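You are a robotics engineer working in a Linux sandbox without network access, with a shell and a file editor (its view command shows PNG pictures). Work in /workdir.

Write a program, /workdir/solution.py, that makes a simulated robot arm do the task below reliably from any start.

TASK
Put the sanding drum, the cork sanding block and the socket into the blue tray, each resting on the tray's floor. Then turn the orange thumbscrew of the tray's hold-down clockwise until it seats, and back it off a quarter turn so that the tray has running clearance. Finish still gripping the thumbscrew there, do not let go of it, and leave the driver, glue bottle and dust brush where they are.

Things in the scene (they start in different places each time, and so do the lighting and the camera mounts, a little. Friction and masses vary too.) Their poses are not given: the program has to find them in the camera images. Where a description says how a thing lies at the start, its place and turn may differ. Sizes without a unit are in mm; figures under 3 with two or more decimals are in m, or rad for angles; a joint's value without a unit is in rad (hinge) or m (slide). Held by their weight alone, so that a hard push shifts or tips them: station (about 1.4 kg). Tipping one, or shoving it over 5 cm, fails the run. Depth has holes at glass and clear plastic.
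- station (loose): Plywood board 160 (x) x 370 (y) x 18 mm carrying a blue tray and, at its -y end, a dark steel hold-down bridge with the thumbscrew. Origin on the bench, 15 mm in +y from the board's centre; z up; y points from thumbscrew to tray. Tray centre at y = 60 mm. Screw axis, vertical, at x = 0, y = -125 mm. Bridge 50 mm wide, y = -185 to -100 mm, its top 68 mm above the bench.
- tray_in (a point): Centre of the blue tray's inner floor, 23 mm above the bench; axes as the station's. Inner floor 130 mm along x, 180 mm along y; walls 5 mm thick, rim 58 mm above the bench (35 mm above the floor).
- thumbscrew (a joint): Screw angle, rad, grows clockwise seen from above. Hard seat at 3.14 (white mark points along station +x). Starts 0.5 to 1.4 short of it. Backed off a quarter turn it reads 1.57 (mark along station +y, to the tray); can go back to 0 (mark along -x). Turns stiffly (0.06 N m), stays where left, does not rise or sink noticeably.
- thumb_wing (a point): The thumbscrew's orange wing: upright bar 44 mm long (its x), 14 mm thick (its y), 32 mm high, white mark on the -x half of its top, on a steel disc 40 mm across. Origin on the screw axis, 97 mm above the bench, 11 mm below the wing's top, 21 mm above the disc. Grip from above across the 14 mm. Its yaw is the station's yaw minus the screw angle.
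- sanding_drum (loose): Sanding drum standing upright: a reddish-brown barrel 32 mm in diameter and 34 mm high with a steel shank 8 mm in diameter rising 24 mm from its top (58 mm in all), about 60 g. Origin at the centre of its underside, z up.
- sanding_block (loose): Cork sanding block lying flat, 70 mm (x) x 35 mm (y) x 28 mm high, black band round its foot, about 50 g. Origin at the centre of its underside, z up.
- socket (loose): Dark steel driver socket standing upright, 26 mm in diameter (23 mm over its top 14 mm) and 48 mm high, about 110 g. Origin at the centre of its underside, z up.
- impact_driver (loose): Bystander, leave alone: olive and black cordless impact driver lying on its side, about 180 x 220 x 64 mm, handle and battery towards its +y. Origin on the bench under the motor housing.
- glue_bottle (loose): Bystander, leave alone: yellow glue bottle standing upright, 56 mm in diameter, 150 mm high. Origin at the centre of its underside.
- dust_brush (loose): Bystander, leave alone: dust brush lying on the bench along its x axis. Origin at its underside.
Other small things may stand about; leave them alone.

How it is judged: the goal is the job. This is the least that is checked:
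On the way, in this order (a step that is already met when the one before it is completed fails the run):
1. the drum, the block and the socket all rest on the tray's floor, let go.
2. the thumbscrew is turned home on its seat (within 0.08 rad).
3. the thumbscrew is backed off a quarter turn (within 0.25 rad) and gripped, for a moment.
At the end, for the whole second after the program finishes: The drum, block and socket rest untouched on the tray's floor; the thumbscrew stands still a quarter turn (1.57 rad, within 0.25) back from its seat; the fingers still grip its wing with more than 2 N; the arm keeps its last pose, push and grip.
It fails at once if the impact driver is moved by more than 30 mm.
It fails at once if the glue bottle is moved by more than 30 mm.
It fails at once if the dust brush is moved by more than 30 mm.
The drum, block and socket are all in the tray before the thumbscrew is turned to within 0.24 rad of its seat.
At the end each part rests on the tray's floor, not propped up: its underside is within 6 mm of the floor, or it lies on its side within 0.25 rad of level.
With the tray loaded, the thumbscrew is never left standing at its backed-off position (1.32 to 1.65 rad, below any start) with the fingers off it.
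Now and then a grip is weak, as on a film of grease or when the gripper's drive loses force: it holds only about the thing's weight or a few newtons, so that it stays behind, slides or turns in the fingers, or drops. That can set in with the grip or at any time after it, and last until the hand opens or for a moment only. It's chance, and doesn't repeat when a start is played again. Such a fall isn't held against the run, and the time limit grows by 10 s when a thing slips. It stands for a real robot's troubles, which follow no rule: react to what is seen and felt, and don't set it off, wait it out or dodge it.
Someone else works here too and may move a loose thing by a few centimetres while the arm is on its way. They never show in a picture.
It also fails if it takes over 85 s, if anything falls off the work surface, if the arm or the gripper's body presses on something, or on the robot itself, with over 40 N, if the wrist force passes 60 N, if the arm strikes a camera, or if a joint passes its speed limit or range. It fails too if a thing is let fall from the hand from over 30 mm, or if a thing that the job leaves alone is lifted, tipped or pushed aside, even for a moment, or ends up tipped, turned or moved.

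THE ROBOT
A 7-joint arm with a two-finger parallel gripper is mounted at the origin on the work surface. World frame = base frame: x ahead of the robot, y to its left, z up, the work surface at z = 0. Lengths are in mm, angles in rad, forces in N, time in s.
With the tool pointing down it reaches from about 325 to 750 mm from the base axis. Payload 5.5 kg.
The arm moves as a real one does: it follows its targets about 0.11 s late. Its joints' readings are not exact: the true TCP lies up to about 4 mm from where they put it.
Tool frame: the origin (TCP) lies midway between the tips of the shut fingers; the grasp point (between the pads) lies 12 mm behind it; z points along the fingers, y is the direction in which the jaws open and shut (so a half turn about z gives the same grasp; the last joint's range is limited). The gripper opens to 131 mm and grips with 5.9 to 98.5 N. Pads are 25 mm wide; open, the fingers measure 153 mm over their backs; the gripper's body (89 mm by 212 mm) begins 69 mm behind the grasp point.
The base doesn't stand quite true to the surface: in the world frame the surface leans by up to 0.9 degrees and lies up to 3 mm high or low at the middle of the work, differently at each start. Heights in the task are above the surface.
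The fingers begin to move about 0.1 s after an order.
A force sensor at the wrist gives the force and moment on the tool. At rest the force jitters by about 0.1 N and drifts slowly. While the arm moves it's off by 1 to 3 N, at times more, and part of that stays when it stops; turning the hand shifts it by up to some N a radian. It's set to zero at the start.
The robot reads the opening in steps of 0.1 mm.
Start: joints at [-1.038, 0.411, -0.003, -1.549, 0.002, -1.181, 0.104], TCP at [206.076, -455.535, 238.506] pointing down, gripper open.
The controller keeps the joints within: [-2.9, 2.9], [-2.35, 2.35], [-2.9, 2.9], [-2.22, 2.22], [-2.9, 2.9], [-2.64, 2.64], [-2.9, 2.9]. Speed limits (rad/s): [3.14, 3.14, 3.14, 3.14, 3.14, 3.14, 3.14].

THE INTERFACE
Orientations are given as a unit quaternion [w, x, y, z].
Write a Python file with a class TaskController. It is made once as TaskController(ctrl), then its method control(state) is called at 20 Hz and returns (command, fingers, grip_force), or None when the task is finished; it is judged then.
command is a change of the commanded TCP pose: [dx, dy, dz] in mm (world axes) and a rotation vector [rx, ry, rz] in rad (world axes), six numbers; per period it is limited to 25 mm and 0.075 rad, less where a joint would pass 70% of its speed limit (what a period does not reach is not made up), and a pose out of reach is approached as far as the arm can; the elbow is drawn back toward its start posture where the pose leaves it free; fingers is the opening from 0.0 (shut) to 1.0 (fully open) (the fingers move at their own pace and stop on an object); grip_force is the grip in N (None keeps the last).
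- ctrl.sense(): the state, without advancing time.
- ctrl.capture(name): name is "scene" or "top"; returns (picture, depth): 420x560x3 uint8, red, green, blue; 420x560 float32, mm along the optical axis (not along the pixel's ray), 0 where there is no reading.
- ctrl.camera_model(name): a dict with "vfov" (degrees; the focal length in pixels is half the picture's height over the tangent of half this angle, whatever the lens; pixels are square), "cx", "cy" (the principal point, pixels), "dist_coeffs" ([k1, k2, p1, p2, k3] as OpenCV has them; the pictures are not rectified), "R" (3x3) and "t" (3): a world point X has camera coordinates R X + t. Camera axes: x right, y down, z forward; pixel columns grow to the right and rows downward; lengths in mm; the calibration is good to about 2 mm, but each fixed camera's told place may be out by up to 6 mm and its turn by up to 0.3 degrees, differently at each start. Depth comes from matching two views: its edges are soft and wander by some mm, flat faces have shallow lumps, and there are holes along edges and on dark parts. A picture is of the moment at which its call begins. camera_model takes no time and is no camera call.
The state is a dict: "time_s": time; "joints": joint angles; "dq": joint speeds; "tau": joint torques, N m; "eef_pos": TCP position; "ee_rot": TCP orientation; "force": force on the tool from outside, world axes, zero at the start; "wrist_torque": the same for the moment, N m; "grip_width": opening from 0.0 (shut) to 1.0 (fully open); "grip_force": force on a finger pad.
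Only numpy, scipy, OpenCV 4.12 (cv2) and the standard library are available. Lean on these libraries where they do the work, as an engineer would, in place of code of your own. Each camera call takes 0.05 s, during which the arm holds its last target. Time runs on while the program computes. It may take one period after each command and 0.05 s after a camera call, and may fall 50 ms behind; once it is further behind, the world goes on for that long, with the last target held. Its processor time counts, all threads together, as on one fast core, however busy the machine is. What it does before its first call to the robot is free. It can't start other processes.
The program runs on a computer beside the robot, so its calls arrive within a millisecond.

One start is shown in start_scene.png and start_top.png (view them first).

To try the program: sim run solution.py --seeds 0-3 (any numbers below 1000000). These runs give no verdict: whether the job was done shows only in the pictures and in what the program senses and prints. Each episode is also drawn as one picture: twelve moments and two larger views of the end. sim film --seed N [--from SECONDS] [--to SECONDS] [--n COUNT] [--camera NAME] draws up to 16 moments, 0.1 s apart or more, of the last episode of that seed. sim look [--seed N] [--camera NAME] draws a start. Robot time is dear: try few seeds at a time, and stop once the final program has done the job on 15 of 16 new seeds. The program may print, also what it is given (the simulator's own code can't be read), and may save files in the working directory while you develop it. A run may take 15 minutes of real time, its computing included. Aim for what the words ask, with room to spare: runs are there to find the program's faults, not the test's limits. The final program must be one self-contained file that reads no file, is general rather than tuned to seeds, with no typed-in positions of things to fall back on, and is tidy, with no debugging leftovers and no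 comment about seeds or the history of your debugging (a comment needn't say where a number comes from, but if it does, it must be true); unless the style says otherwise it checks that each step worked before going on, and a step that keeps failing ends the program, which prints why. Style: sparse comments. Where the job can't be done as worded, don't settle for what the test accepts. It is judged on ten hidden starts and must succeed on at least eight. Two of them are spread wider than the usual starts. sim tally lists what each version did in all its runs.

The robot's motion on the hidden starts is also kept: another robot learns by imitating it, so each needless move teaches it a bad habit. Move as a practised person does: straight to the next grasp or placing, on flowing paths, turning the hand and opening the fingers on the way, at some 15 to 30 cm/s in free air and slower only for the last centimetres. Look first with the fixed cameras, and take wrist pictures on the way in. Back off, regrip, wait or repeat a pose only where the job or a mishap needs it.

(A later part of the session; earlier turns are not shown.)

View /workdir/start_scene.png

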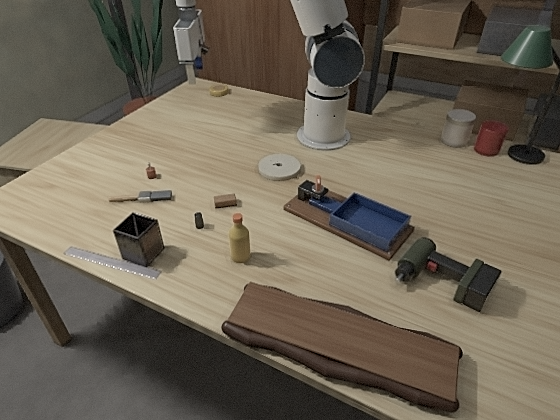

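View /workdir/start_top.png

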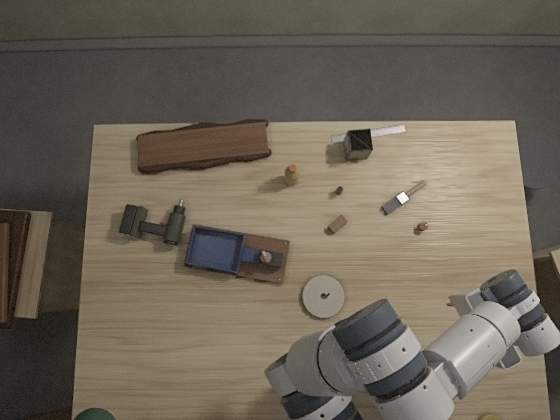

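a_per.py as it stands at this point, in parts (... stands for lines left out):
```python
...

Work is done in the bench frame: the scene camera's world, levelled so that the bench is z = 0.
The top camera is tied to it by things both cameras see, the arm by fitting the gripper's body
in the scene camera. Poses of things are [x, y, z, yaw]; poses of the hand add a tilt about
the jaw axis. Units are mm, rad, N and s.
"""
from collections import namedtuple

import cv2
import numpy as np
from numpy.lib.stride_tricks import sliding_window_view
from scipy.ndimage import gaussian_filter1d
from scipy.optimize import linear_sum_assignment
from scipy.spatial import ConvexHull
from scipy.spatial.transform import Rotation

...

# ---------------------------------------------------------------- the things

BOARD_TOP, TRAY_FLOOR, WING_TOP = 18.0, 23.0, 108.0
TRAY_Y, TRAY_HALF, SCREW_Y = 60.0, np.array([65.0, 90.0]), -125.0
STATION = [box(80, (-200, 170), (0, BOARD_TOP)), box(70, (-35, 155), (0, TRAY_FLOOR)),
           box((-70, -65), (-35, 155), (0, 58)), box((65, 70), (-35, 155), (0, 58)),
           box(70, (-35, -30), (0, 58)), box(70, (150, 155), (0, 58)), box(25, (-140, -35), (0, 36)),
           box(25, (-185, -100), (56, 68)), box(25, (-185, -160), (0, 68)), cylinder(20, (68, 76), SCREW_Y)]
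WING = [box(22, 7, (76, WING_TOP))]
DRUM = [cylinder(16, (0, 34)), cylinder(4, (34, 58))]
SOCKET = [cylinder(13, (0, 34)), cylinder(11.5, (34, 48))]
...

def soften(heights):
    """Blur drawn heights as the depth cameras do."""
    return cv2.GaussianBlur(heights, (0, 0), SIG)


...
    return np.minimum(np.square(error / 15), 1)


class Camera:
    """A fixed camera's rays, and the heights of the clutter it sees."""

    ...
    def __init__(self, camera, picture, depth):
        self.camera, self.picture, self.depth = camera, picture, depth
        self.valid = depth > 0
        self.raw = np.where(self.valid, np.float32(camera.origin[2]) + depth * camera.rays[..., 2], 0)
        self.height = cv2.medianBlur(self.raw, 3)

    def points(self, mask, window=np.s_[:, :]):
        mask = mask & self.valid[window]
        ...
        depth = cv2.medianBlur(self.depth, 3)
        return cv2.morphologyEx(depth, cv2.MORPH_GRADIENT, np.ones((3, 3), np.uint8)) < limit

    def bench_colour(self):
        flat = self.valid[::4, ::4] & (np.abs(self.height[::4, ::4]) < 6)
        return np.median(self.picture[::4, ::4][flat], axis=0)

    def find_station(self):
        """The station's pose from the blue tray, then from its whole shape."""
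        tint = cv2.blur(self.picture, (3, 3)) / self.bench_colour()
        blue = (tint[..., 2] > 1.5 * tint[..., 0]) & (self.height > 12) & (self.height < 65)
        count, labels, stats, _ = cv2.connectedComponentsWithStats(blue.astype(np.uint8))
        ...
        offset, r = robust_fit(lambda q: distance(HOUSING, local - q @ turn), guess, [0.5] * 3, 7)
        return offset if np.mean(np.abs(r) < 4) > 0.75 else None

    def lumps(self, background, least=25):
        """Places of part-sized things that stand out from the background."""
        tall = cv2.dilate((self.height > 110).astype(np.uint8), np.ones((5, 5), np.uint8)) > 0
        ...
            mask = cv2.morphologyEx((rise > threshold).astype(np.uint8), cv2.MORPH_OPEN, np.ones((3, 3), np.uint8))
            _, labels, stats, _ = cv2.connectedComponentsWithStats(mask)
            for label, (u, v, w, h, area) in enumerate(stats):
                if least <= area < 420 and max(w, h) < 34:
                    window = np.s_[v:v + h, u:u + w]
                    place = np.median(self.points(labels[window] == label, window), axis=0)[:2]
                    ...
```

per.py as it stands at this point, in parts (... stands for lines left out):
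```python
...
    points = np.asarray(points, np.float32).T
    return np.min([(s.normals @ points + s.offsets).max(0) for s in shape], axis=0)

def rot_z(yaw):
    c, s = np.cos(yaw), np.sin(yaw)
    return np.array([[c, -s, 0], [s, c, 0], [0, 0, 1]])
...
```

```bash
cd /workdir; python3 - <<'E'
s=open('a_per.py').read()
s=s.replace("(0, 0), SIG)","(0, 0), 1.4)")
a=s.index('    def snap(')
s=s[:a]+'''    def snap(self, outlines, pose, turns):
        """Refine a pose by laying the outlines of convex point sets on the picture's colour edges."""
        camera, corners = self.camera, np.vstack(outlines)
        window = camera.window(to_bench(pose, corners), 8)
        picture = np.log(self.picture[window].astype(np.float32) + 25)
        layers = [cv2.Sobel(picture, cv2.CV_32F, dx, 1 - dx) for dx in (1, 0)]
        shown = (self.height[window] < pose[2] + corners[:, 2].max() + 25).astype(np.float32)
        layers.append(cv2.erode(shown, np.ones((3, 3), np.uint8)))
        origin = np.array([window[1].start, window[0].start])
        shifts, trials = np.mgrid[-6:7, -6:7].reshape(2, -1).T * 0.3, []
        for turn in turns:
            turned = pose + (0, 0, 0, turn)
            edges = [sample_outline(camera.project(to_bench(turned, outline))) for outline in outlines]
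            places, normals = np.concatenate(edges, axis=1)
            samples = (places - origin + shifts[:, None]).astype(np.float32)
            gx, gy, weight = [cv2.remap(layer, samples, None, cv2.INTER_LINEAR) for layer in layers]
            normals = normals.astype(np.float32)
            across = cv2.transform(np.square(gx * normals[:, :1] + gy * normals[:, 1:]), np.ones((1, 3)))
            scores = (np.sqrt(np.sqrt(across)) * weight.min(0)).mean(1) - 0.015 * np.square(shifts).sum(1)
            trials.append((scores.max(), shifts[scores.argmax()], turned))
        _, shift, turned = max(trials, key=lambda trial: trial[0])
        middle = to_bench(turned, corners.mean(0))
        return turned + np.r_[camera.at_height(camera.project(middle)[0] + shift, middle[2]) - middle, 0]

    def sight(self, background, rest, pose):
        """The best fit of a part resting in a given way near a pose, at any yaw."""
        yaws = np.arange(0, rest.period - 0.01, np.pi / 8) if rest.period else [0.0]
        found = self.match(background, rest, pose, yaws)
        if rest.period and found.match > 0:
            found = self.match(background, rest, found.pose, found.pose[3] + np.array([-0.15, 0, 0.15]))
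        return found

    def refine(self, sighting):
        turns = np.linspace(-0.25, 0.25, 11) if sighting.rest.period else [0.0]
        return sighting._replace(pose=self.snap(sighting.rest.outlines, sighting.pose, turns))

    def refine_station(self, pose):
        return self.snap(STATION_OUTLINES, pose, np.linspace(-0.03, 0.03, 11))

    def likeness(self, name, sighting):
        """How well a sighting's shape and colour suit the named part; about 0.7 if it is the part."""
        tint = np.log((sighting.colour + 1) / self.bench_colour)
        off_colour = (np.array([tint.mean(), tint[0] - tint[1]]) - COLOURS[name]) / (0.4, 0.1)
        return max(sighting.match, -1) - 0.12 * np.linalg.norm(off_colour)
'''
s=s.replace('''    def bench_colour(self):
        flat = self.valid[::4, ::4] & (np.abs(self.height[::4, ::4]) < 6)
        return np.median(self.picture[::4, ::4][flat], axis=0)

''','').replace("/ self.bench_colour()","/ self.bench_colour").replace('''        self.raw = np.where(self.valid, np.float32(camera.origin[2]) + depth * camera.rays[..., 2], 0)
        self.height = cv2.medianBlur(self.raw, 3)
''','''        height = np.float32(camera.origin[2]) + depth * camera.rays[..., 2]
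        self.height = cv2.medianBlur(np.where(self.valid, height, 0), 3)
        self.bench_colour = np.median(picture[::8, ::8][np.abs(height[::8, ::8]) < 6], axis=0)
''')
s=s.replace('''class Camera:''','''def sample_outline(pixels, count=48):
    """Evenly spaced places on the convex hull of pixels, and the normals there."""
    hull = cv2.convexHull(pixels.astype(np.float32))[:, 0]
    hull = np.vstack([hull, hull[:1]])
    along = np.r_[0, np.cumsum(np.linalg.norm(np.diff(hull, axis=0), axis=1))]
    ends = np.transpose([np.interp(np.linspace(0, along[-1], count + 1), along, axis) for axis in hull.T])
    return (ends[1:] + ends[:-1]) / 2, np.diff(ends, axis=0)[:, ::-1] * (1, -1) * count / along[-1]


class Camera:''')
a=s.index('WING = [box'); b=s.index('# gain:')
s=s[:a]+'''STATION_OUTLINES = [STATION[0].corners, box(70, (-35, 155), (BOARD_TOP, 58)).corners,
                    box(70, (-35, 155), (57, 58)).corners, STATION[7].corners]
STATION_TOPS = np.vstack([top_points([solid]) for solid in STATION] + [top_points([cylinder(22, (76, 108), SCREW_Y)])])
DRUM = [cylinder(16, (0, 34)), cylinder(4, (34, 58))]
SOCKET = [cylinder(13, (0, 34)), cylinder(11.5, (34, 48))]


class Rest:
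    """One way in which a part can rest; its origin lies under the place where it is gripped.

    period is the turn after which it looks the same (0 if round), grasp_z the height of the
    fingertips above its underside, and the outlines are those of the first `bulk` solids.
    """

    def __init__(self, shape, period, grasp_z, bulk=1):
        self.shape, self.period, self.grasp_z = shape, period, grasp_z
        corners = np.vstack([solid.corners for solid in shape])
        self.half, self.height = np.abs(corners[:, :2]).max(0), corners[:, 2].max()
        self.tops = top_points(shape)
        body = np.vstack([solid.corners for solid in shape[:bulk]])
        self.is_box = len(body) == 8
        self.outlines = [body, body[body[:, 2] == self.height]] if self.is_box else [body]


RESTS = {
    "block": [Rest([box(35, 17.5, (0, 28))], np.pi, 8), Rest([box(35, 14, (0, 35))], np.pi, 10),
              Rest([box(17.5, 14, (0, 70))], np.pi, 25)],
    "drum": [Rest(DRUM, 0, 10), Rest(laid_down(DRUM, 17, 16), 2 * np.pi, 7)],
    "socket": [Rest(SOCKET, 0, 12, bulk=2), Rest(laid_down(SOCKET, 24, 13), np.pi, 6, bulk=2)],
}
WING = Rest([box(22, 7, (0, 32))], np.pi, 11)
# Log ratios against the bench's colour: brightness, red over green.
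COLOURS = {"block": (-0.2, 0.09), "drum": (-0.55, 0.22), "socket": (-0.9, 0.03)}

'''+s[b:]
s=s.replace("BOARD_TOP, TRAY_FLOOR, WING_TOP = 18.0, 23.0, 108.0","BOARD_TOP, TRAY_FLOOR, DISC_TOP = 18.0, 23.0, 76.0")
s=s.replace('''def rot_z(''','''def top_points(shape):
    """Points that cover a shape's footprint, at the height of each solid's top."""
    points = []
    for solid in shape:
        low, high = solid.corners.min(0), solid.corners.max(0)
        x, y = np.meshgrid(*[np.linspace(low[i], high[i], int((high[i] - low[i]) / 9) + 2) for i in (0, 1)])
        grid = np.c_[x.ravel(), y.ravel(), np.full(x.size, (low[2] + high[2]) / 2)]
        points.append(grid[distance([solid], grid) < 1.5] * (1, 1, 0) + (0, 0, high[2]))
    return np.vstack(points)


def rot_z(''',1)
s=s.replace("def lumps(self, background, least=25)","def lumps(self, background)").replace("if least <= area","if 15 <= area")
s=s.replace('''Poses of things are [x, y, z, yaw]; poses of the hand add a tilt about
the jaw axis. Units are mm, rad, N and s.''','''Poses are [x, y, z, yaw]; the hand always points down.
Units are mm, rad, N and s.''').replace("from scipy.optimize import linear_sum_assignment\n","").replace("import namedtuple","import deque, namedtuple")
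open('a_per.py','w').write(s)
E
cat > b_world.py <<'E'


# ---------------------------------------------------------------- the bench as known

class Bench:
    """Where everything is, kept up to date from the fixed cameras."""

    def __init__(self, ctrl):
        self.ctrl = ctrl
        self.cameras = {name: Camera(ctrl.camera_model(name)) for name in ("top", "scene")}
        shots = {name: ctrl.capture(name) for name in self.cameras}
        self.cameras["top"].level(shots["top"][1])
        self.turn, self.shift = self.cameras["scene"].level(shots["scene"][1])
        top, scene = views = [View(self.cameras[name], *shots[name]) for name in ("top", "scene")]
        self.parts, self.drawn = {}, {}

        in_top = top.refine_station(top.find_station())
        self.station = scene.refine_station(scene.fit_station(scene.fit_station(in_top, 6)[0], 6)[0])
        top.camera.move(np.eye(3), np.r_[(self.station - in_top)[:2], 0])
        self.station[3] = (self.station[3] + in_top[3]) / 2

        found = self.identify(views)
        self.parts = {name: self.merge(views, sightings) for name, sightings in found.items()}
        wings = [view.sight(self.background(view.camera, "wing"), WING, self.screw()) for view in views]
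        self.wing = np.r_[self.screw()[:3], self.merge(views, wings).pose[3]]
        self.clutter = self.map_clutter(views)

    def look(self, camera):
        return View(self.cameras[camera], *self.ctrl.capture(camera))

    def screw(self):
        return np.r_[to_bench(self.station, (0, SCREW_Y, DISC_TOP)), self.station[3]]

    def in_tray(self, name):
        return self.parts[name].pose[2] == TRAY_FLOOR

    def background(self, camera, without):
        """The heights a camera should see if the named thing were taken away."""
        if camera not in self.drawn:
            self.drawn[camera] = np.zeros(camera.SIZE, np.float32)
            camera.draw(self.drawn[camera], STATION, self.station)
        canvas = self.drawn[camera].copy()
        if without != "wing":
            camera.draw(canvas, [WING_SWEEP], self.station)
        for name, part in self.parts.items():
            if name != without:
                camera.draw(canvas, part.rest.shape, part.pose)
        return np.maximum(soften(canvas), camera.clutter)

    def obstacles(self, without=None):
        """Top points of everything on the bench but the named part."""
        tops = [to_bench(part.pose, part.rest.tops) for name, part in self.parts.items() if name != without]
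        return np.vstack([self.clutter, to_bench(self.station, STATION_TOPS), *tops])

    def candidates(self, views, backgrounds, near=None):
        places = []
        for view, background in zip(views, backgrounds):
            places += [p for p in view.lumps(background) if all(np.hypot(*(p - q)) > 15 for q in places)]
        if near is not None:
            places = [p for p in places if np.hypot(*(p - near[:2])) < 90]
        return [np.r_[place, support_height(self.station, place), 0] for place in places]

    @staticmethod
    def rate(name, views, sightings):
        weights = np.square([sighting.seen for sighting in sightings])
        return weights @ [view.likeness(name, s) for view, s in zip(views, sightings)] / max(weights.sum(), 0.6)

    @staticmethod
    def merge(views, sightings):
        """One sighting from those of several cameras."""
        weights = np.array([max(s.match, 0.01) * s.seen ** 6 + 1e-9 for s in sightings])
        poses = np.array([view.refine(s).pose for view, s in zip(views, sightings)])
        first = np.argmax(weights * [np.abs(view.camera.turn[2, 2]) for view in views])
        offsets = poses - poses[first]
        offsets[:, 3] = fold(offsets[:, 3])
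        weights *= (np.hypot(offsets[:, 0], offsets[:, 1]) < 8) & (np.abs(offsets[:, 3]) < 0.15)
        pose = poses[first] + weights @ offsets / weights.sum()
        pose[2] = sightings[first].pose[2]
        return sightings[first]._replace(pose=pose)

    def identify(self, views):
        """Each part's sightings, one per view, as it stands at the start."""
        backgrounds = [self.background(view.camera, None) for view in views]
        trials, found = [], {}
        for pose in self.candidates(views, backgrounds):
            for name, rests in RESTS.items():
                sightings = [view.sight(b, rests[0], pose) for view, b in zip(views, backgrounds)]
                trials.append((self.rate(name, views, sightings), name, sightings))
        for score, name, sightings in sorted(trials, key=lambda trial: -trial[0]):
            apart = all(np.hypot(*(sightings[0].pose - other[0].pose)[:2]) > 28 for other in found.values())
            if score > 0.25 and name not in found and apart:
                found[name] = sightings
        if len(found) < len(RESTS):
            raise Failure("cannot find the " + " or the ".join(sorted(set(RESTS) - set(found))))
        return found

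    def map_clutter(self, views):
        """Note all else that stands on the bench; returns its top points."""
        points = []
        for view in views:
            known = (self.background(view.camera, None) > 3) | (view.height > 200)
            known = cv2.dilate(known.astype(np.uint8), np.ones((5, 5), np.uint8)) > 0
            behind = view.height > self.background(view.camera, None) + 50
            robot = cv2.dilate((view.height > 200).astype(np.uint8), np.ones((9, 9), np.uint8)) > 0
            other = (view.height > 9) & (~known | behind) & ~robot
            other = cv2.morphologyEx(other.astype(np.uint8), cv2.MORPH_OPEN, np.ones((2, 2), np.uint8)) > 0
            view.camera.clutter = np.where(other, view.height, 0)
            points.append(view.points(other if view.camera is self.cameras["top"] else other & view.smooth(35)))
        points = np.vstack(points)
        points = points[(points[:, 0] > 150) & (np.hypot(points[:, 0], points[:, 1]) < 950) & (points[:, 2] < 200)]
        points = points[np.argsort(-points[:, 2])]
        return points[np.unique((points[:, :2] // 7) @ (1000, 1), return_index=True)[1]]

    def track_station(self, view):
        """Follow the station, and what it carries, if it has been shifted."""
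        pose, support = view.fit_station(self.station, 5)
        if support < 250 or np.hypot(*(pose - self.station)[:2]) + 150 * abs(pose[3] - self.station[3]) < 12:
            return
        for _ in range(2):
            pose, _ = view.fit_station(pose, 6)
        pose = view.refine_station(pose)

        def carried(old):
            return np.r_[to_bench(pose, to_local(self.station, old[:3]))[:2], old[2], old[3] + pose[3] - self.station[3]]

        self.parts.update({name: part._replace(pose=carried(part.pose))
                           for name, part in self.parts.items() if part.pose[2] > 0})
        self.wing, self.station, self.drawn = carried(self.wing), pose, {}

    def track(self, view, name):
        """Follow a part that may have been shifted; False if this view cannot tell."""
        part, background = self.parts[name], self.background(view.camera, name)
        found = view.match(background, part.rest, part.pose, [part.pose[3]])
        if found.match < 0.7 or found.seen < 0.5:
            others = [view.sight(background, part.rest, pose)
                      for pose in self.candidates([view], [background], part.pose)]
            found = max([found] + [s for s in others if s.match > 0.35], key=lambda s: s.gain)
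        if found.seen < 0.3 or found.match < 0.35:
            return False
        if found.seen > 0.6:
            found = view.refine(found)
        change = found.pose - part.pose
        change[3] = fold(change[3])
        if np.hypot(*change[:2]) < (5 if found.seen > 0.8 else 9) and abs(change[3]) < 0.2:
            change *= np.array([0.5, 0.5, 0, 0]) * (found.seen > 0.8)
        self.parts[name] = found._replace(pose=part.pose + change * (1, 1, 0, 1))
        return True

    def search(self, name):
        """Look everywhere for a lost part, lying in any way; None if it is not to be seen."""
        views = [self.look(camera) for camera in self.cameras]
        self.track_station(views[-1])
        backgrounds = [self.background(view.camera, name) for view in views]
        trials = [[view.sight(b, rest, pose) for view, b in zip(views, backgrounds)]
                  for pose in self.candidates(views, backgrounds) for rest in RESTS[name]]
        best = max(trials, key=lambda sightings: self.rate(name, views, sightings), default=None)
        return self.merge(views, best) if best and self.rate(name, views, best) > 0.15 else None


# ---------------------------------------------------------------- planning

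PERIOD = 0.05
FULL_OPENING, FINGER, PAD = 131.0, 13.0, 13.0
BODY_X, BODY_Y, BODY_Z = (-62.0, 32.0), 106.0, 81.0
SPEED, ACCELERATION, TURN_RATE = 260.0, 900.0, 1.25
PATH_SCALE = np.array([1, 1, 1, SPEED / TURN_RATE])
WRIST_RANGE = 2.5
ROOM = 12.0

# turn: the hand's yaw less the part's; width: across the jaws; reach: of the part along the pads.
Grasp = namedtuple("Grasp", "turn width reach opening")


def side_gaps(points, pose, half):
    """Horizontal gaps from points to a rectangle between and around the fingers, and to the hand's body."""
    x, y, _ = to_local(pose, points).T
    fingers = np.hypot(np.maximum(np.abs(x) - half[0], 0), np.maximum(np.abs(y) - half[1], 0))
    body = np.hypot(x - np.clip(x, *BODY_X), np.maximum(np.abs(y) - BODY_Y, 0))
    return fingers, body


def clearance(points, pose, half, hang=0.0):
    """The least gap between obstacle tops and a hand lowered to a pose, its load hanging below it."""
    fingers, body = side_gaps(points, pose, half)
    below = pose[2] - points[:, 2]
    return min(np.hypot(fingers, np.maximum(below - hang, 0)).min(initial=99),
               np.hypot(body, np.maximum(below + BODY_Z, 0)).min(initial=99) - 4)


def nearby(points, pose, radius, floor):
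    return points[(np.hypot(*(points - pose[:3]).T[:2]) < radius) & (points[:, 2] > floor + 4)]


def wrist_allows(pose):
    return abs(pose[3] - np.arctan2(pose[1], pose[0])) < WRIST_RANGE


def cheapest(options, gap_of):
    """Of (cost, choice) pairs the cheapest with room around it, or else the best compromise."""
    best = (np.inf, None, 0.0)
    for cost, choice in sorted(options, key=lambda option: option[0]):
        if cost >= best[0]:
            break
        gap = gap_of(choice)
        best = min(best, (cost + 0.5 * max(ROOM - gap, 0) + 20 * (gap < 2), choice, gap), key=lambda b: b[0])
    return best[1:]


def grasp_pose(part, grasp):
    return part.pose + (0, 0, part.rest.grasp_z, grasp.turn)


def plan_grasp(bench, name, yaw_now, yaw_later):
    """The grasp with the least turning of the hand that keeps clear of the part's neighbours."""
    part, options = bench.parts[name], []
    rest, step = part.rest, np.pi / 2 if part.rest.is_box else np.pi if part.rest.period else np.pi / 18
    start = fold(yaw_now - part.pose[3]) if not rest.period else 0.0
    middle = np.round((yaw_now - part.pose[3] - start) / np.pi) * np.pi + start
    for turn in middle + np.arange(-round(1.5 * np.pi / step), round(1.5 * np.pi / step) + 1) * step:
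        endwise = rest.is_box and abs(np.sin(turn)) > 0.5
        reach, half_width = rest.half[::-1] if endwise else rest.half
        yaw = part.pose[3] + turn
        for play, penalty in ((32, 0.0), (20, 1.5)):
            grasp = Grasp(turn, 2 * half_width, reach, 2 * half_width + play)
            if wrist_allows(grasp_pose(part, grasp)):
                options.append((abs(yaw - yaw_now) + 0.6 * abs(yaw - yaw_later) + penalty + 2 * endwise, grasp))
    points = nearby(bench.obstacles(name), part.pose, 150, part.pose[2])
    grasp, gap = cheapest(options, lambda g: clearance(points, grasp_pose(part, g), (PAD, g.opening / 2 + FINGER)))
    return grasp if gap >= 2 else None


def plan_placing(bench, name, grasp, yaw_now, yaw_later):
    """The hand's pose, in the station's frame, for setting a part down in a free place in the tray."""
    station, rest = bench.station, bench.parts[name].rest
    half = (max(grasp.reach, PAD), (grasp.width + RELEASE_PLAY) / 2 + FINGER)
    yaws = np.r_[yaw_now - station[3], np.arange(-12, 13) * np.pi / 12]
    x, y, yaw = [a.ravel() for a in np.meshgrid(np.arange(-42, 43, 7), np.arange(-63, 64, 7), yaws)]
    c, s = np.abs(np.cos(yaw)), np.abs(np.sin(yaw))
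    to_walls = np.minimum(TRAY_HALF[0] - np.abs(x) - c * half[0] - s * half[1],
                          TRAY_HALF[1] - np.abs(y) - s * half[0] - c * half[1])
    local = np.c_[x, y + TRAY_Y, np.full(len(x), TRAY_FLOOR + rest.grasp_z), yaw]
    poses = np.c_[to_bench(station, local[:, :3]), yaw + station[3]]
    costs = (np.hypot(x - SLOTS[name][0], y - SLOTS[name][1]) / 20 + np.abs(poses[:, 3] - yaw_now)
             + 0.7 * np.abs(poses[:, 3] - yaw_later) + np.maximum(np.hypot(*poses.T[:2]) - 715, 0) / 8)
    usable = (to_walls > 5) & (np.abs(poses[:, 3] - np.arctan2(poses[:, 1], poses[:, 0])) < WRIST_RANGE)
    for other, part in bench.parts.items():
        if other != name:
            usable &= np.hypot(*(poses - part.pose).T[:2]) > part.rest.half.min() + min(half) + 5
    order = np.flatnonzero(usable)[np.argsort((costs + 0.5 * np.maximum(ROOM - to_walls, 0))[usable])][:600]
    points = nearby(bench.obstacles(name), to_bench(station, (0, TRAY_Y, 0)), 210, TRAY_FLOOR)
    best, gap = cheapest([(costs[i], i) for i in order], lambda i: clearance(points, poses[i], half, rest.grasp_z))
    if gap < 2:
        raise Failure(f"no room in the tray for the {name}")
    return local[best]


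def plan_path(points, start, goal, half, hang, lift, hover):
    """Up, over the obstacles on a straight track as a taut string, and down; corners rounded."""
    span = np.linalg.norm(((goal - start) * PATH_SCALE)[[0, 1, 3]])
    shares = np.linspace(0, 1, int(span / 12) + 3)
    track = start + shares[:, None] * (goal - start)
    points = nearby(points, (start + goal) / 2, np.hypot(*(goal - start)[:2]) / 2 + 150, 5)
    for pose in track:
        fingers, body = side_gaps(points, pose, half)
        pose[2] = max((points[fingers < 20, 2] + hang + 22).max(initial=0),
                      (points[body < 22, 2] - BODY_Z + 22).max(initial=0))
    track[0, 2] = max(track[0, 2], start[2] + lift)
    track[-1, 2] = max(track[-1, 2], goal[2] + hover)
    track[1:-1, 2] = np.maximum(track[1:-1, 2], track[-1, 2] + np.minimum(0.5 * span * (1 - shares[1:-1]), 20)
                                - 2 * np.maximum(track[-1, 2] - track[0, 2], 0) * (1 - shares[1:-1]))
    outline = np.r_[np.c_[shares, track[:, 2]], [(0, -1), (1, -1)]]
    taut = np.sort(ConvexHull(outline).vertices)[:-2]
    return rounded([start, *track[taut], goal])


def rounded(corners):
    corners = np.array(corners)
    along = np.r_[0, np.cumsum(np.linalg.norm(np.diff(corners * PATH_SCALE, axis=0), axis=1) + 1e-6)]
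    fine = np.linspace(0, along[-1], int(along[-1] / 2) + 3)
    path = np.transpose([np.interp(fine, along, axis) for axis in corners.T])
    padded = np.pad(path, ((30, 30), (0, 0)), mode="reflect", reflect_type="odd")
    return gaussian_filter1d(padded, 7, axis=0)[30:-30]


class Course:
    """A path with a speed limit at each place along it."""

    def __init__(self, path, speed=0.0, gentle=0.0):
        self.path, self.speed, self.done = path, speed, 0.0
        steps = np.diff(path * PATH_SCALE, axis=0)
        lengths = np.linalg.norm(steps, axis=1) + 1e-9
        self.along = np.r_[0, np.cumsum(lengths)]
        bends = np.linalg.norm(np.diff(steps / lengths[:, None], axis=0), axis=1) / lengths[1:]
        limits = np.r_[SPEED, np.minimum(np.sqrt(1.3 * ACCELERATION / (bends + 1e-6)), SPEED), 15.0]
        limits = np.where(self.along[-1] - self.along < gentle, np.minimum(limits, 110.0), limits)
        braking = 2 * 0.7 * ACCELERATION * self.along
        self.limits = np.sqrt(np.minimum.accumulate((limits ** 2 + braking)[::-1])[::-1] - braking)

    @property
    def left(self):
        return self.along[-1] - self.done

    def advance(self, time):
        for _ in range(max(round(time / 0.01), 1)):
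            self.speed = min(self.speed + ACCELERATION * 0.01, np.interp(self.done, self.along, self.limits))
            self.done = min(self.done + self.speed * 0.01, self.along[-1])
        return np.array([np.interp(self.done, self.along, axis) for axis in self.path.T])

    def nudge(self, change):
        """Blend a small change of the goal into what is left."""
        share = np.clip((self.along - self.done) / max(0.5 * self.left, 3), 0, 1)
        self.path = self.path + (share * share * (3 - 2 * share))[:, None] * change
E
python3 - <<'E'
s=open('/workdir/a_per.py').read()
s=s.replace("STATION_TOPS = np.vstack([top_points([solid]) for solid in STATION] + [top_points([cylinder(22, (76, 108), SCREW_Y)])])","WING_SWEEP = cylinder(22, (DISC_TOP, 108), SCREW_Y)\nSTATION_TOPS = top_points(STATION + [WING_SWEEP])")
open('/workdir/a_per.py','w').write(s)
E
cat > t3.py <<'E'
from lib import load
exec(open('a_per.py').read()+open('b_world.py').read())
import time
np.set_printoptions(precision=2,suppress=True,linewidth=200)
SLOTS={'block':(0,49),'drum':(28,-14),'socket':(-25,-50)};RELEASE_PLAY=14
class C:
    def __init__(s,d): s.d=d;s.k=0
    def camera_model(s,n): return s.d[n+'_m']
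    def capture(s,n): return s.d[n][s.k]
tiles=[];T=[]
for i in range(16):
    c=C(load(i)); t=time.process_time(); b=Bench(c); t=time.process_time()-t; c.k=1
    out=[]
    for n in b.cameras:
        v=b.look(n); st=b.station.copy(); b.track_station(v); assert (st==b.station).all()
        bg=b.background(v.camera,'wing'); w=v.sight(bg,WING,b.screw()); r=v.refine(w)
        print(i,n,'st',(v.refine_station(v.fit_station(b.station,6)[0])-b.station)*[1,1,0,100],'wing m%.2f'%w.match,(r.pose-b.wing)[:2],'%.2f %.2f'%(fold(w.pose[3]-b.wing[3]),fold(r.pose[3]-b.wing[3])),end=' ')
        for nm,p in b.parts.items():
            s=v.refine(v.match(b.background(v.camera,nm),p.rest,p.pose,[p.pose[3]])); print(nm[0],(s.pose-p.pose)[[0,1,3] if nm=='block' else [0,1]].round(2),end=' ')
        print()
        u,w=v.camera.project(to_bench(b.station,[0,-15,40]))[0].astype(int)
        if i<8:
          Tt=cv2.resize(v.picture[w-45:w+45,u-75:u+75,::-1],None,fx=3,fy=3,interpolation=cv2.INTER_CUBIC)
          for o,p in [(o,b.station) for o in STATION_OUTLINES]+[(WING.outlines[1],b.wing)]:
            h=cv2.convexHull(((v.camera.project(to_bench(p,o))-[u-75.5,w-45.5])*3).astype(np.int32)); cv2.polylines(Tt,[h],True,(0,255,0))
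          tiles.append(Tt)
    img=np.full((450,450,3),255,np.uint8); f=lambda p:(int(190-p[1]*.5+50),int(480-p[0]*.5))
    for p in sorted(b.obstacles(),key=lambda p:p[2]): cv2.circle(img,f(p),2,cv2.applyColorMap(np.uint8([[min(p[2]*1.6,255)]]),cv2.COLORMAP_TURBO)[0,0].tolist(),-1)
    yaw=-1.1;msg=''
    for nm in('block','drum','socket'):
        p=b.parts[nm];t1=time.process_time(); g=plan_grasp(b,nm,yaw,0.3); gp=grasp_pose(p,g);t2=time.process_time()
        l=plan_placing(b,nm,g,gp[3],.8); pp=np.r_[to_bench(b.station,l[:3]),l[3]+b.station[3]];t3=time.process_time()
        pa=plan_path(b.obstacles(nm),gp,pp,(g.reach,g.width/2+13),10,25,30);t4=time.process_time()
        msg+=' %s gap %.0f op %.0f yaw %.1f>%.1f %s zmax %.0f (%.0f %.0f %.0fms)'%(nm,clearance(nearby(b.obstacles(nm),gp,150,0),gp,(PAD,g.opening/2+FINGER)),g.opening,gp[3],pp[3],l[:2]-[0,60],pa[:,2].max(),1e3*(t2-t1),1e3*(t3-t2),1e3*(t4-t3))
        for q,o in((gp,g.opening),(pp,g.width+14)):
          for hx,hy in(((-13,13),o/2+13),(BODY_X,106)):
            if q is gp or hy<100: cv2.polylines(img,[np.array([f(z) for z in to_bench(q,[(hx[0],-hy,0),(hx[1],-hy,0),(hx[1],hy,0),(hx[0],hy,0)])])],True,(0,0,0))
        b.parts[nm]=p._replace(pose=np.r_[pp[:2],23,pp[3]-g.turn]); yaw=pp[3]
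    T.append(img)
    print('   t%.2f short %.2f top %.0f'%(t,fold(b.wing[3]-b.station[3]-.95)+.95,b.clutter[:,2].max()),msg)
cv2.imwrite('o.png',np.vstack([np.hstack(tiles[r*4:r*4+4]) for r in range(4)]))
cv2.imwrite('o1.png',np.vstack([np.hstack(T[r*4:r*4+4]) for r in range(4)]))
E
export OMP_NUM_THREADS=1 OPENBLAS_NUM_THREADS=1; python3 t3.py
```

View /workdir/o.png

View /workdir/o1.png

```text
0 top st [ 0.03 -0.89  0.    0.69] wing m0.82 [-0.72 -2.04] -0.10 0.00 b [-0.  0.  0.] d [ 1.16 -0.04] s [ 1.08 -0.09] 
0 scene st [-0.58 -0.98  0.   -0.88] wing m0.56 [-1.06  0.86] -0.10 -0.05 b [-0.98  1.79  0.  ] d [-2.68 -0.43] s [-0.69  1.25] 
   t0.24 short 0.82 top 157  block gap 69 op 67 yaw -1.0>-0.3 [ 0. 35.] zmax 140 (1 2 4ms) drum gap 12 op 64 yaw 0.5>0.7 [ 14. -28.] zmax 97 (1 2 3ms) socket gap 95 op 58 yaw 0.7>0.7 [-21. -49.] zmax 140 (1 3 4ms)
1 top st [-1.63  1.66  0.    1.27] wing m0.65 [1.54 1.4 ] 0.01 0.01 b [0.53 3.72 0.  ] s [1.24 2.17] d [1.24 3.56] 
1 scene st [ 0.43  0.09  0.   -1.81] wing m0.61 [ 0.49 -0.97] -0.14 -0.24 b [-0.15 -3.45  0.  ] s [-0.59 -2.95] d [-2.46 -3.34] 
   t0.26 short 1.00 top 152  block gap 55 op 67 yaw 0.3>0.3 [ 0. 35.] zmax 139 (1 2 7ms) drum gap 95 op 64 yaw 0.3>0.3 [ 28. -35.] zmax 100 (1 4 6ms) socket gap 66 op 58 yaw 0.3>0.3 [-28. -42.] zmax 140 (1 1 3ms)
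2 top st [-0.01  0.75  0.   -0.75] wing m0.67 [ 2.22 -3.15] -0.20 0.05 b [-0.69 -2.23 -0.05] s [ 1.46 -0.  ] d [ 0.06 -2.95] 
2 scene st [ 0.66  0.49  0.   -0.01] wing m0.63 [1.73 2.87] -0.05 -0.05 b [0.61 2.31 0.  ] s [-0.48  0.91] d [-0.64  1.22] 
   t0.26 short 0.78 top 152  block gap 22 op 67 yaw -0.5>0.1 [ 0. 35.] zmax 140 (1 2 4ms) drum gap 87 op 64 yaw 0.1>0.1 [ 28. -35.] zmax 140 (1 4 6ms) socket gap 34 op 58 yaw 0.1>0.1 [-28. -42.] zmax 90 (1 2 3ms)
3 top st [ 0.01  0.69 -0.    0.12] wing m0.65 [ 1.24 -2.95] 0.04 -0.06 b [ 0.97 -2.07  0.  ] d [ 1.37 -1.99] s [ 0.98 -1.6 ] 
3 scene st [ 0.28  1.76 -0.   -0.16] wing m0.70 [5.53 1.55] -0.20 0.05 b [-0.14  1.71  0.  ] d [-0.85  1.69] s [-0.94  0.62] 
   t0.35 short 1.42 top 155  block gap 95 op 67 yaw -0.5>-0.3 [ 0. 35.] zmax 140 (1 2 8ms) drum gap 15 op 64 yaw -0.3>-0.3 [ 28. -35.] zmax 140 (1 5 3ms) socket gap 77 op 58 yaw -0.3>-0.3 [-28. -42.] zmax 140 (1 2 4ms)
4 top st [-0.02  0.54  0.    1.34] wing m0.66 [-1.31 -2.22] 0.01 0.06 b [-2.24 -0.4   0.  ] s [0. 0.] d [1.11 0.03] 
4 scene st [ 0.13  0.9   0.   -0.64] wing m0.73 [ 2.08 -1.91] -0.14 -0.34 b [-0.    0.   -0.05] s [0. 0.] d [-0.32  0.65] 
   t0.29 short 1.21 top 154  block gap 42 op 67 yaw -0.3>-0.3 [ 0. 35.] zmax 140 (1 2 5ms) drum gap 81 op 64 yaw -0.3>-0.3 [ 28. -35.] zmax 140 (1 5 3ms) socket gap 18 op 58 yaw -0.3>-0.3 [-28. -42.] zmax 140 (1 1 3ms)
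5 top st [-0.97  0.   -0.   -0.63] wing m0.62 [ 1.19 -3.17] 0.20 0.15 b [ 0.02 -1.11 -0.05] s [ 1.5  -0.02] d [ 0. -0.] 
5 scene st [-0.58 -0.03 -0.   -0.42] wing m0.72 [-0.37 -0.18] 0.05 -0.05 b [-0.33  0.67  0.05] s [-0.97 -0.67] d [-3.8   0.06] 
   t0.25 short 0.92 top 154  block gap 95 op 67 yaw -0.9>0.2 [-7. 35.] zmax 90 (1 2 9ms) drum gap 65 op 64 yaw 0.2>0.2 [ 14. -35.] zmax 140 (1 2 4ms) socket gap 62 op 58 yaw 0.2>0.2 [-28. -42.] zmax 98 (1 2 5ms)
6 top st [0.1  0.02 0.   0.42] wing m0.46 [ 0.52 -5.58] -0.14 0.06 b [ 0.85 -1.07  0.  ] d [ 1.29 -2.49] s [ 1.69 -2.48] 
6 scene st [ 0.72  0.44  0.   -0.24] wing m0.70 [0.53 2.06] 0.10 -0.00 b [-1.34  2.75  0.  ] d [-1.92  4.  ] s [-1.04  2.17] 
   t0.28 short 0.88 top 154  block gap 32 op 102 yaw 0.2>0.2 [ 7. 21.] zmax 100 (1 2 5ms) drum gap 95 op 64 yaw 0.2>0.2 [-21. -35.] zmax 140 (1 12 7ms) socket gap 95 op 58 yaw 0.2>0.2 [-35.  21.] zmax 140 (1 19 7ms)
7 top st [-0.55 -0.24  0.    0.4 ] wing m0.17 [ 1.08 -2.09] -0.14 0.06 b [2.61 0.65 0.  ] d [ 0.72 -0.01] s [ 1.46 -0.72] 
7 scene st [-0.18  1.17  0.    0.02] wing m0.59 [ 2.68 -5.11] -0.14 -0.34 b [-2.78  1.64  0.  ] d [-0.  0.] s [-1.66 -0.57] 
   t0.27 short 1.01 top 154  block gap 30 op 67 yaw -1.0>-0.1 [ 0. 35.] zmax 140 (1 2 5ms) drum gap 15 op 64 yaw -0.1>-0.1 [ 28. -35.] zmax 90 (1 4 3ms) socket gap 14 op 58 yaw -0.1>-0.1 [-28. -42.] zmax 137 (1 2 3ms)
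8 top st [ 0.11  0.27  0.   -0.42] wing m0.68 [-2.42 -3.34] 0.16 0.01 s [-2.46 -1.92] b [-1.23 -1.33  0.  ] d [-2.7  -0.78] 
8 scene st [0.   0.31 0.   0.77] wing m0.75 [3.75 1.79] 0.01 -0.04 s [3.53 1.65] b [2.54 0.49 0.  ] d [1.96 1.07] 
   t0.25 short 1.33 top 155  block gap 53 op 67 yaw -0.8>-0.2 [ 0. 35.] zmax 140 (1 2 7ms) drum gap 41 op 64 yaw -0.2>-0.2 [ 28. -35.] zmax 140 (1 5 6ms) socket gap 28 op 58 yaw -0.2>-0.2 [-28. -42.] zmax 140 (1 2 6ms)
9 top st [ 0.64 -0.25 -0.   -0.06] wing m0.76 [-0.19 -4.34] 0.07 0.02 d [ 1.1  -0.09] b [-0.05 -1.12  0.  ] s [-0.48 -2.2 ] 
9 scene st [ 0.15  0.69 -0.   -0.17] wing m0.71 [-0.56  1.03] 0.07 -0.08 d [-0.51  0.93] b [1.82 4.72 0.05] s [0.81 2.45] 
   t0.31 short 1.31 top 151  block gap 48 op 67 yaw -0.1>0.2 [ 0. 35.] zmax 90 (1 2 3ms) drum gap 42 op 64 yaw 0.2>0.2 [ 28. -35.] zmax 90 (1 5 4ms) socket gap 95 op 58 yaw 0.2>0.2 [-28. -42.] zmax 90 (1 2 4ms)
10 top st [-0.95  0.24  0.    1.26] wing m0.77 [-2.97 -4.4 ] 0.00 0.00 b [-0.97 -3.78  0.05] s [-1.02 -2.64] d [-1.28 -3.65] 
10 scene st [-0.18 -0.64  0.   -1.13] wing m0.66 [ 7.6  -1.43] 0.00 0.25 b [0.82 1.78 0.  ] s [1.08 2.56] d [0.93 2.63] 
   t0.25 short 0.96 top 155  block gap 72 op 67 yaw -1.9>-1.9 [14. 42.] zmax 100 (1 1 6ms) drum gap 95 op 64 yaw -1.9>-1.9 [ 14. -21.] zmax 140 (1 2 7ms) socket gap 22 op 58 yaw -1.9>-1.9 [-14. -63.] zmax 140 (1 3 5ms)
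11 top st [-0.34 -0.21  0.    0.73] wing m0.30 [-2.49 -5.15] 0.15 0.15 b [-0.17 -2.63  0.  ] d [-0.07 -1.1 ] s [-1.74 -2.85] 
11 scene st [ 0.4  -0.52  0.   -0.11] wing m0.54 [-0.21  1.25] 0.30 0.05 b [1.24 2.23 0.  ] d [1.02 2.04] s [1.13 0.87] 
   t0.26 short 1.11 top 156  block gap 40 op 67 yaw 0.2>0.2 [ 0. 28.] zmax 140 (1 2 6ms) drum gap 95 op 64 yaw 0.2>0.3 [ 21. -35.] zmax 140 (1 5 5ms) socket gap 42 op 58 yaw 0.3>0.3 [-28. -42.] zmax 140 (1 6 4ms)
12 top st [0.44 0.11 0.   0.31] wing m0.39 [ 0.75 -2.09] -0.00 0.05 b [-1.08 -1.48 -0.05] d [ 0. -0.] s [0.35 1.11] 
12 scene st [-1.07 -0.52  0.   -1.09] wing m0.70 [-0.29 -0.48] -0.10 -0.10 b [1.03 2.21 0.05] d [0. 0.] s [ 0.17 -0.31] 
   t0.27 short 1.27 top 154  block gap 95 op 67 yaw -0.9>-0.2 [ 0. 35.] zmax 140 (1 2 8ms) drum gap 75 op 64 yaw -0.2>-0.2 [ 28. -35.] zmax 90 (1 5 3ms) socket gap 73 op 58 yaw -0.2>-0.2 [-28. -42.] zmax 140 (1 2 4ms)
13 top st [-0.   -0.24  0.    0.9 ] wing m0.74 [-0.42 -4.61] -0.07 -0.02 b [-1.18 -1.09  0.05] d [-0.01 -1.12] s [ 0.37 -1.13] 
13 scene st [ 0.27  0.37  0.   -0.23] wing m0.60 [ 0.5  -1.05] 0.02 -0.03 b [ 1.02  2.23 -0.05] d [-0.43  0.89] s [-0.96  0.6 ] 
   t0.31 short 1.18 top 154  block gap 10 op 67 yaw -1.4>-1.5 [-7. 35.] zmax 140 (1 2 6ms) drum gap 95 op 64 yaw -1.5>-1.5 [ 14. -28.] zmax 140 (1 3 5ms) socket gap 80 op 58 yaw -1.5>0.1 [-28. -42.] zmax 140 (1 8 8ms)
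14 top st [ 0.33 -0.28  0.   -0.01] wing m0.65 [ 1.1  -1.01] -0.04 -0.04 b [ 0.02 -0.73 -0.05] d [ 1.15 -0.  ] s [ 2.55 -0.04] 
14 scene st [ 0.1   1.5   0.   -0.09] wing m0.62 [-0.43  0.77] -0.19 -0.19 b [1.95 0.1  0.  ] d [-3.37 -1.23] s [-1.09 -0.76] 
   t0.27 short 1.30 top 158  block gap 38 op 67 yaw 0.1>0.1 [ 0. 28.] zmax 140 (1 2 6ms) drum gap 79 op 64 yaw 0.1>0.2 [ 21. -35.] zmax 98 (1 6 5ms) socket gap 95 op 58 yaw 0.2>0.2 [-28. -42.] zmax 140 (1 6 6ms)
15 top st [ 0.39  0.45  0.   -0.58] wing m0.70 [ 2.27 -3.55] -0.04 0.06 b [-2.15 -2.54 -0.05] d [-0.  0.] s [0.38 0.  ] 
15 scene st [-0.25  0.43  0.    0.33] wing m0.66 [-1.87 -0.47] -0.04 -0.04 b [-1.28  0.85  0.  ] d [-1.28  1.3 ] s [-0.49  0.86] 
   t0.29 short 0.56 top 154  block gap 95 op 67 yaw 0.5>0.5 [ 0. 28.] zmax 90 (1 2 6ms) drum gap 15 op 64 yaw 1.2>1.2 [ 14. -42.] zmax 140 (1 5 3ms) socket gap 34 op 58 yaw 1.2>0.8 [-28. -42.] zmax 93 (1 4 3ms)
```

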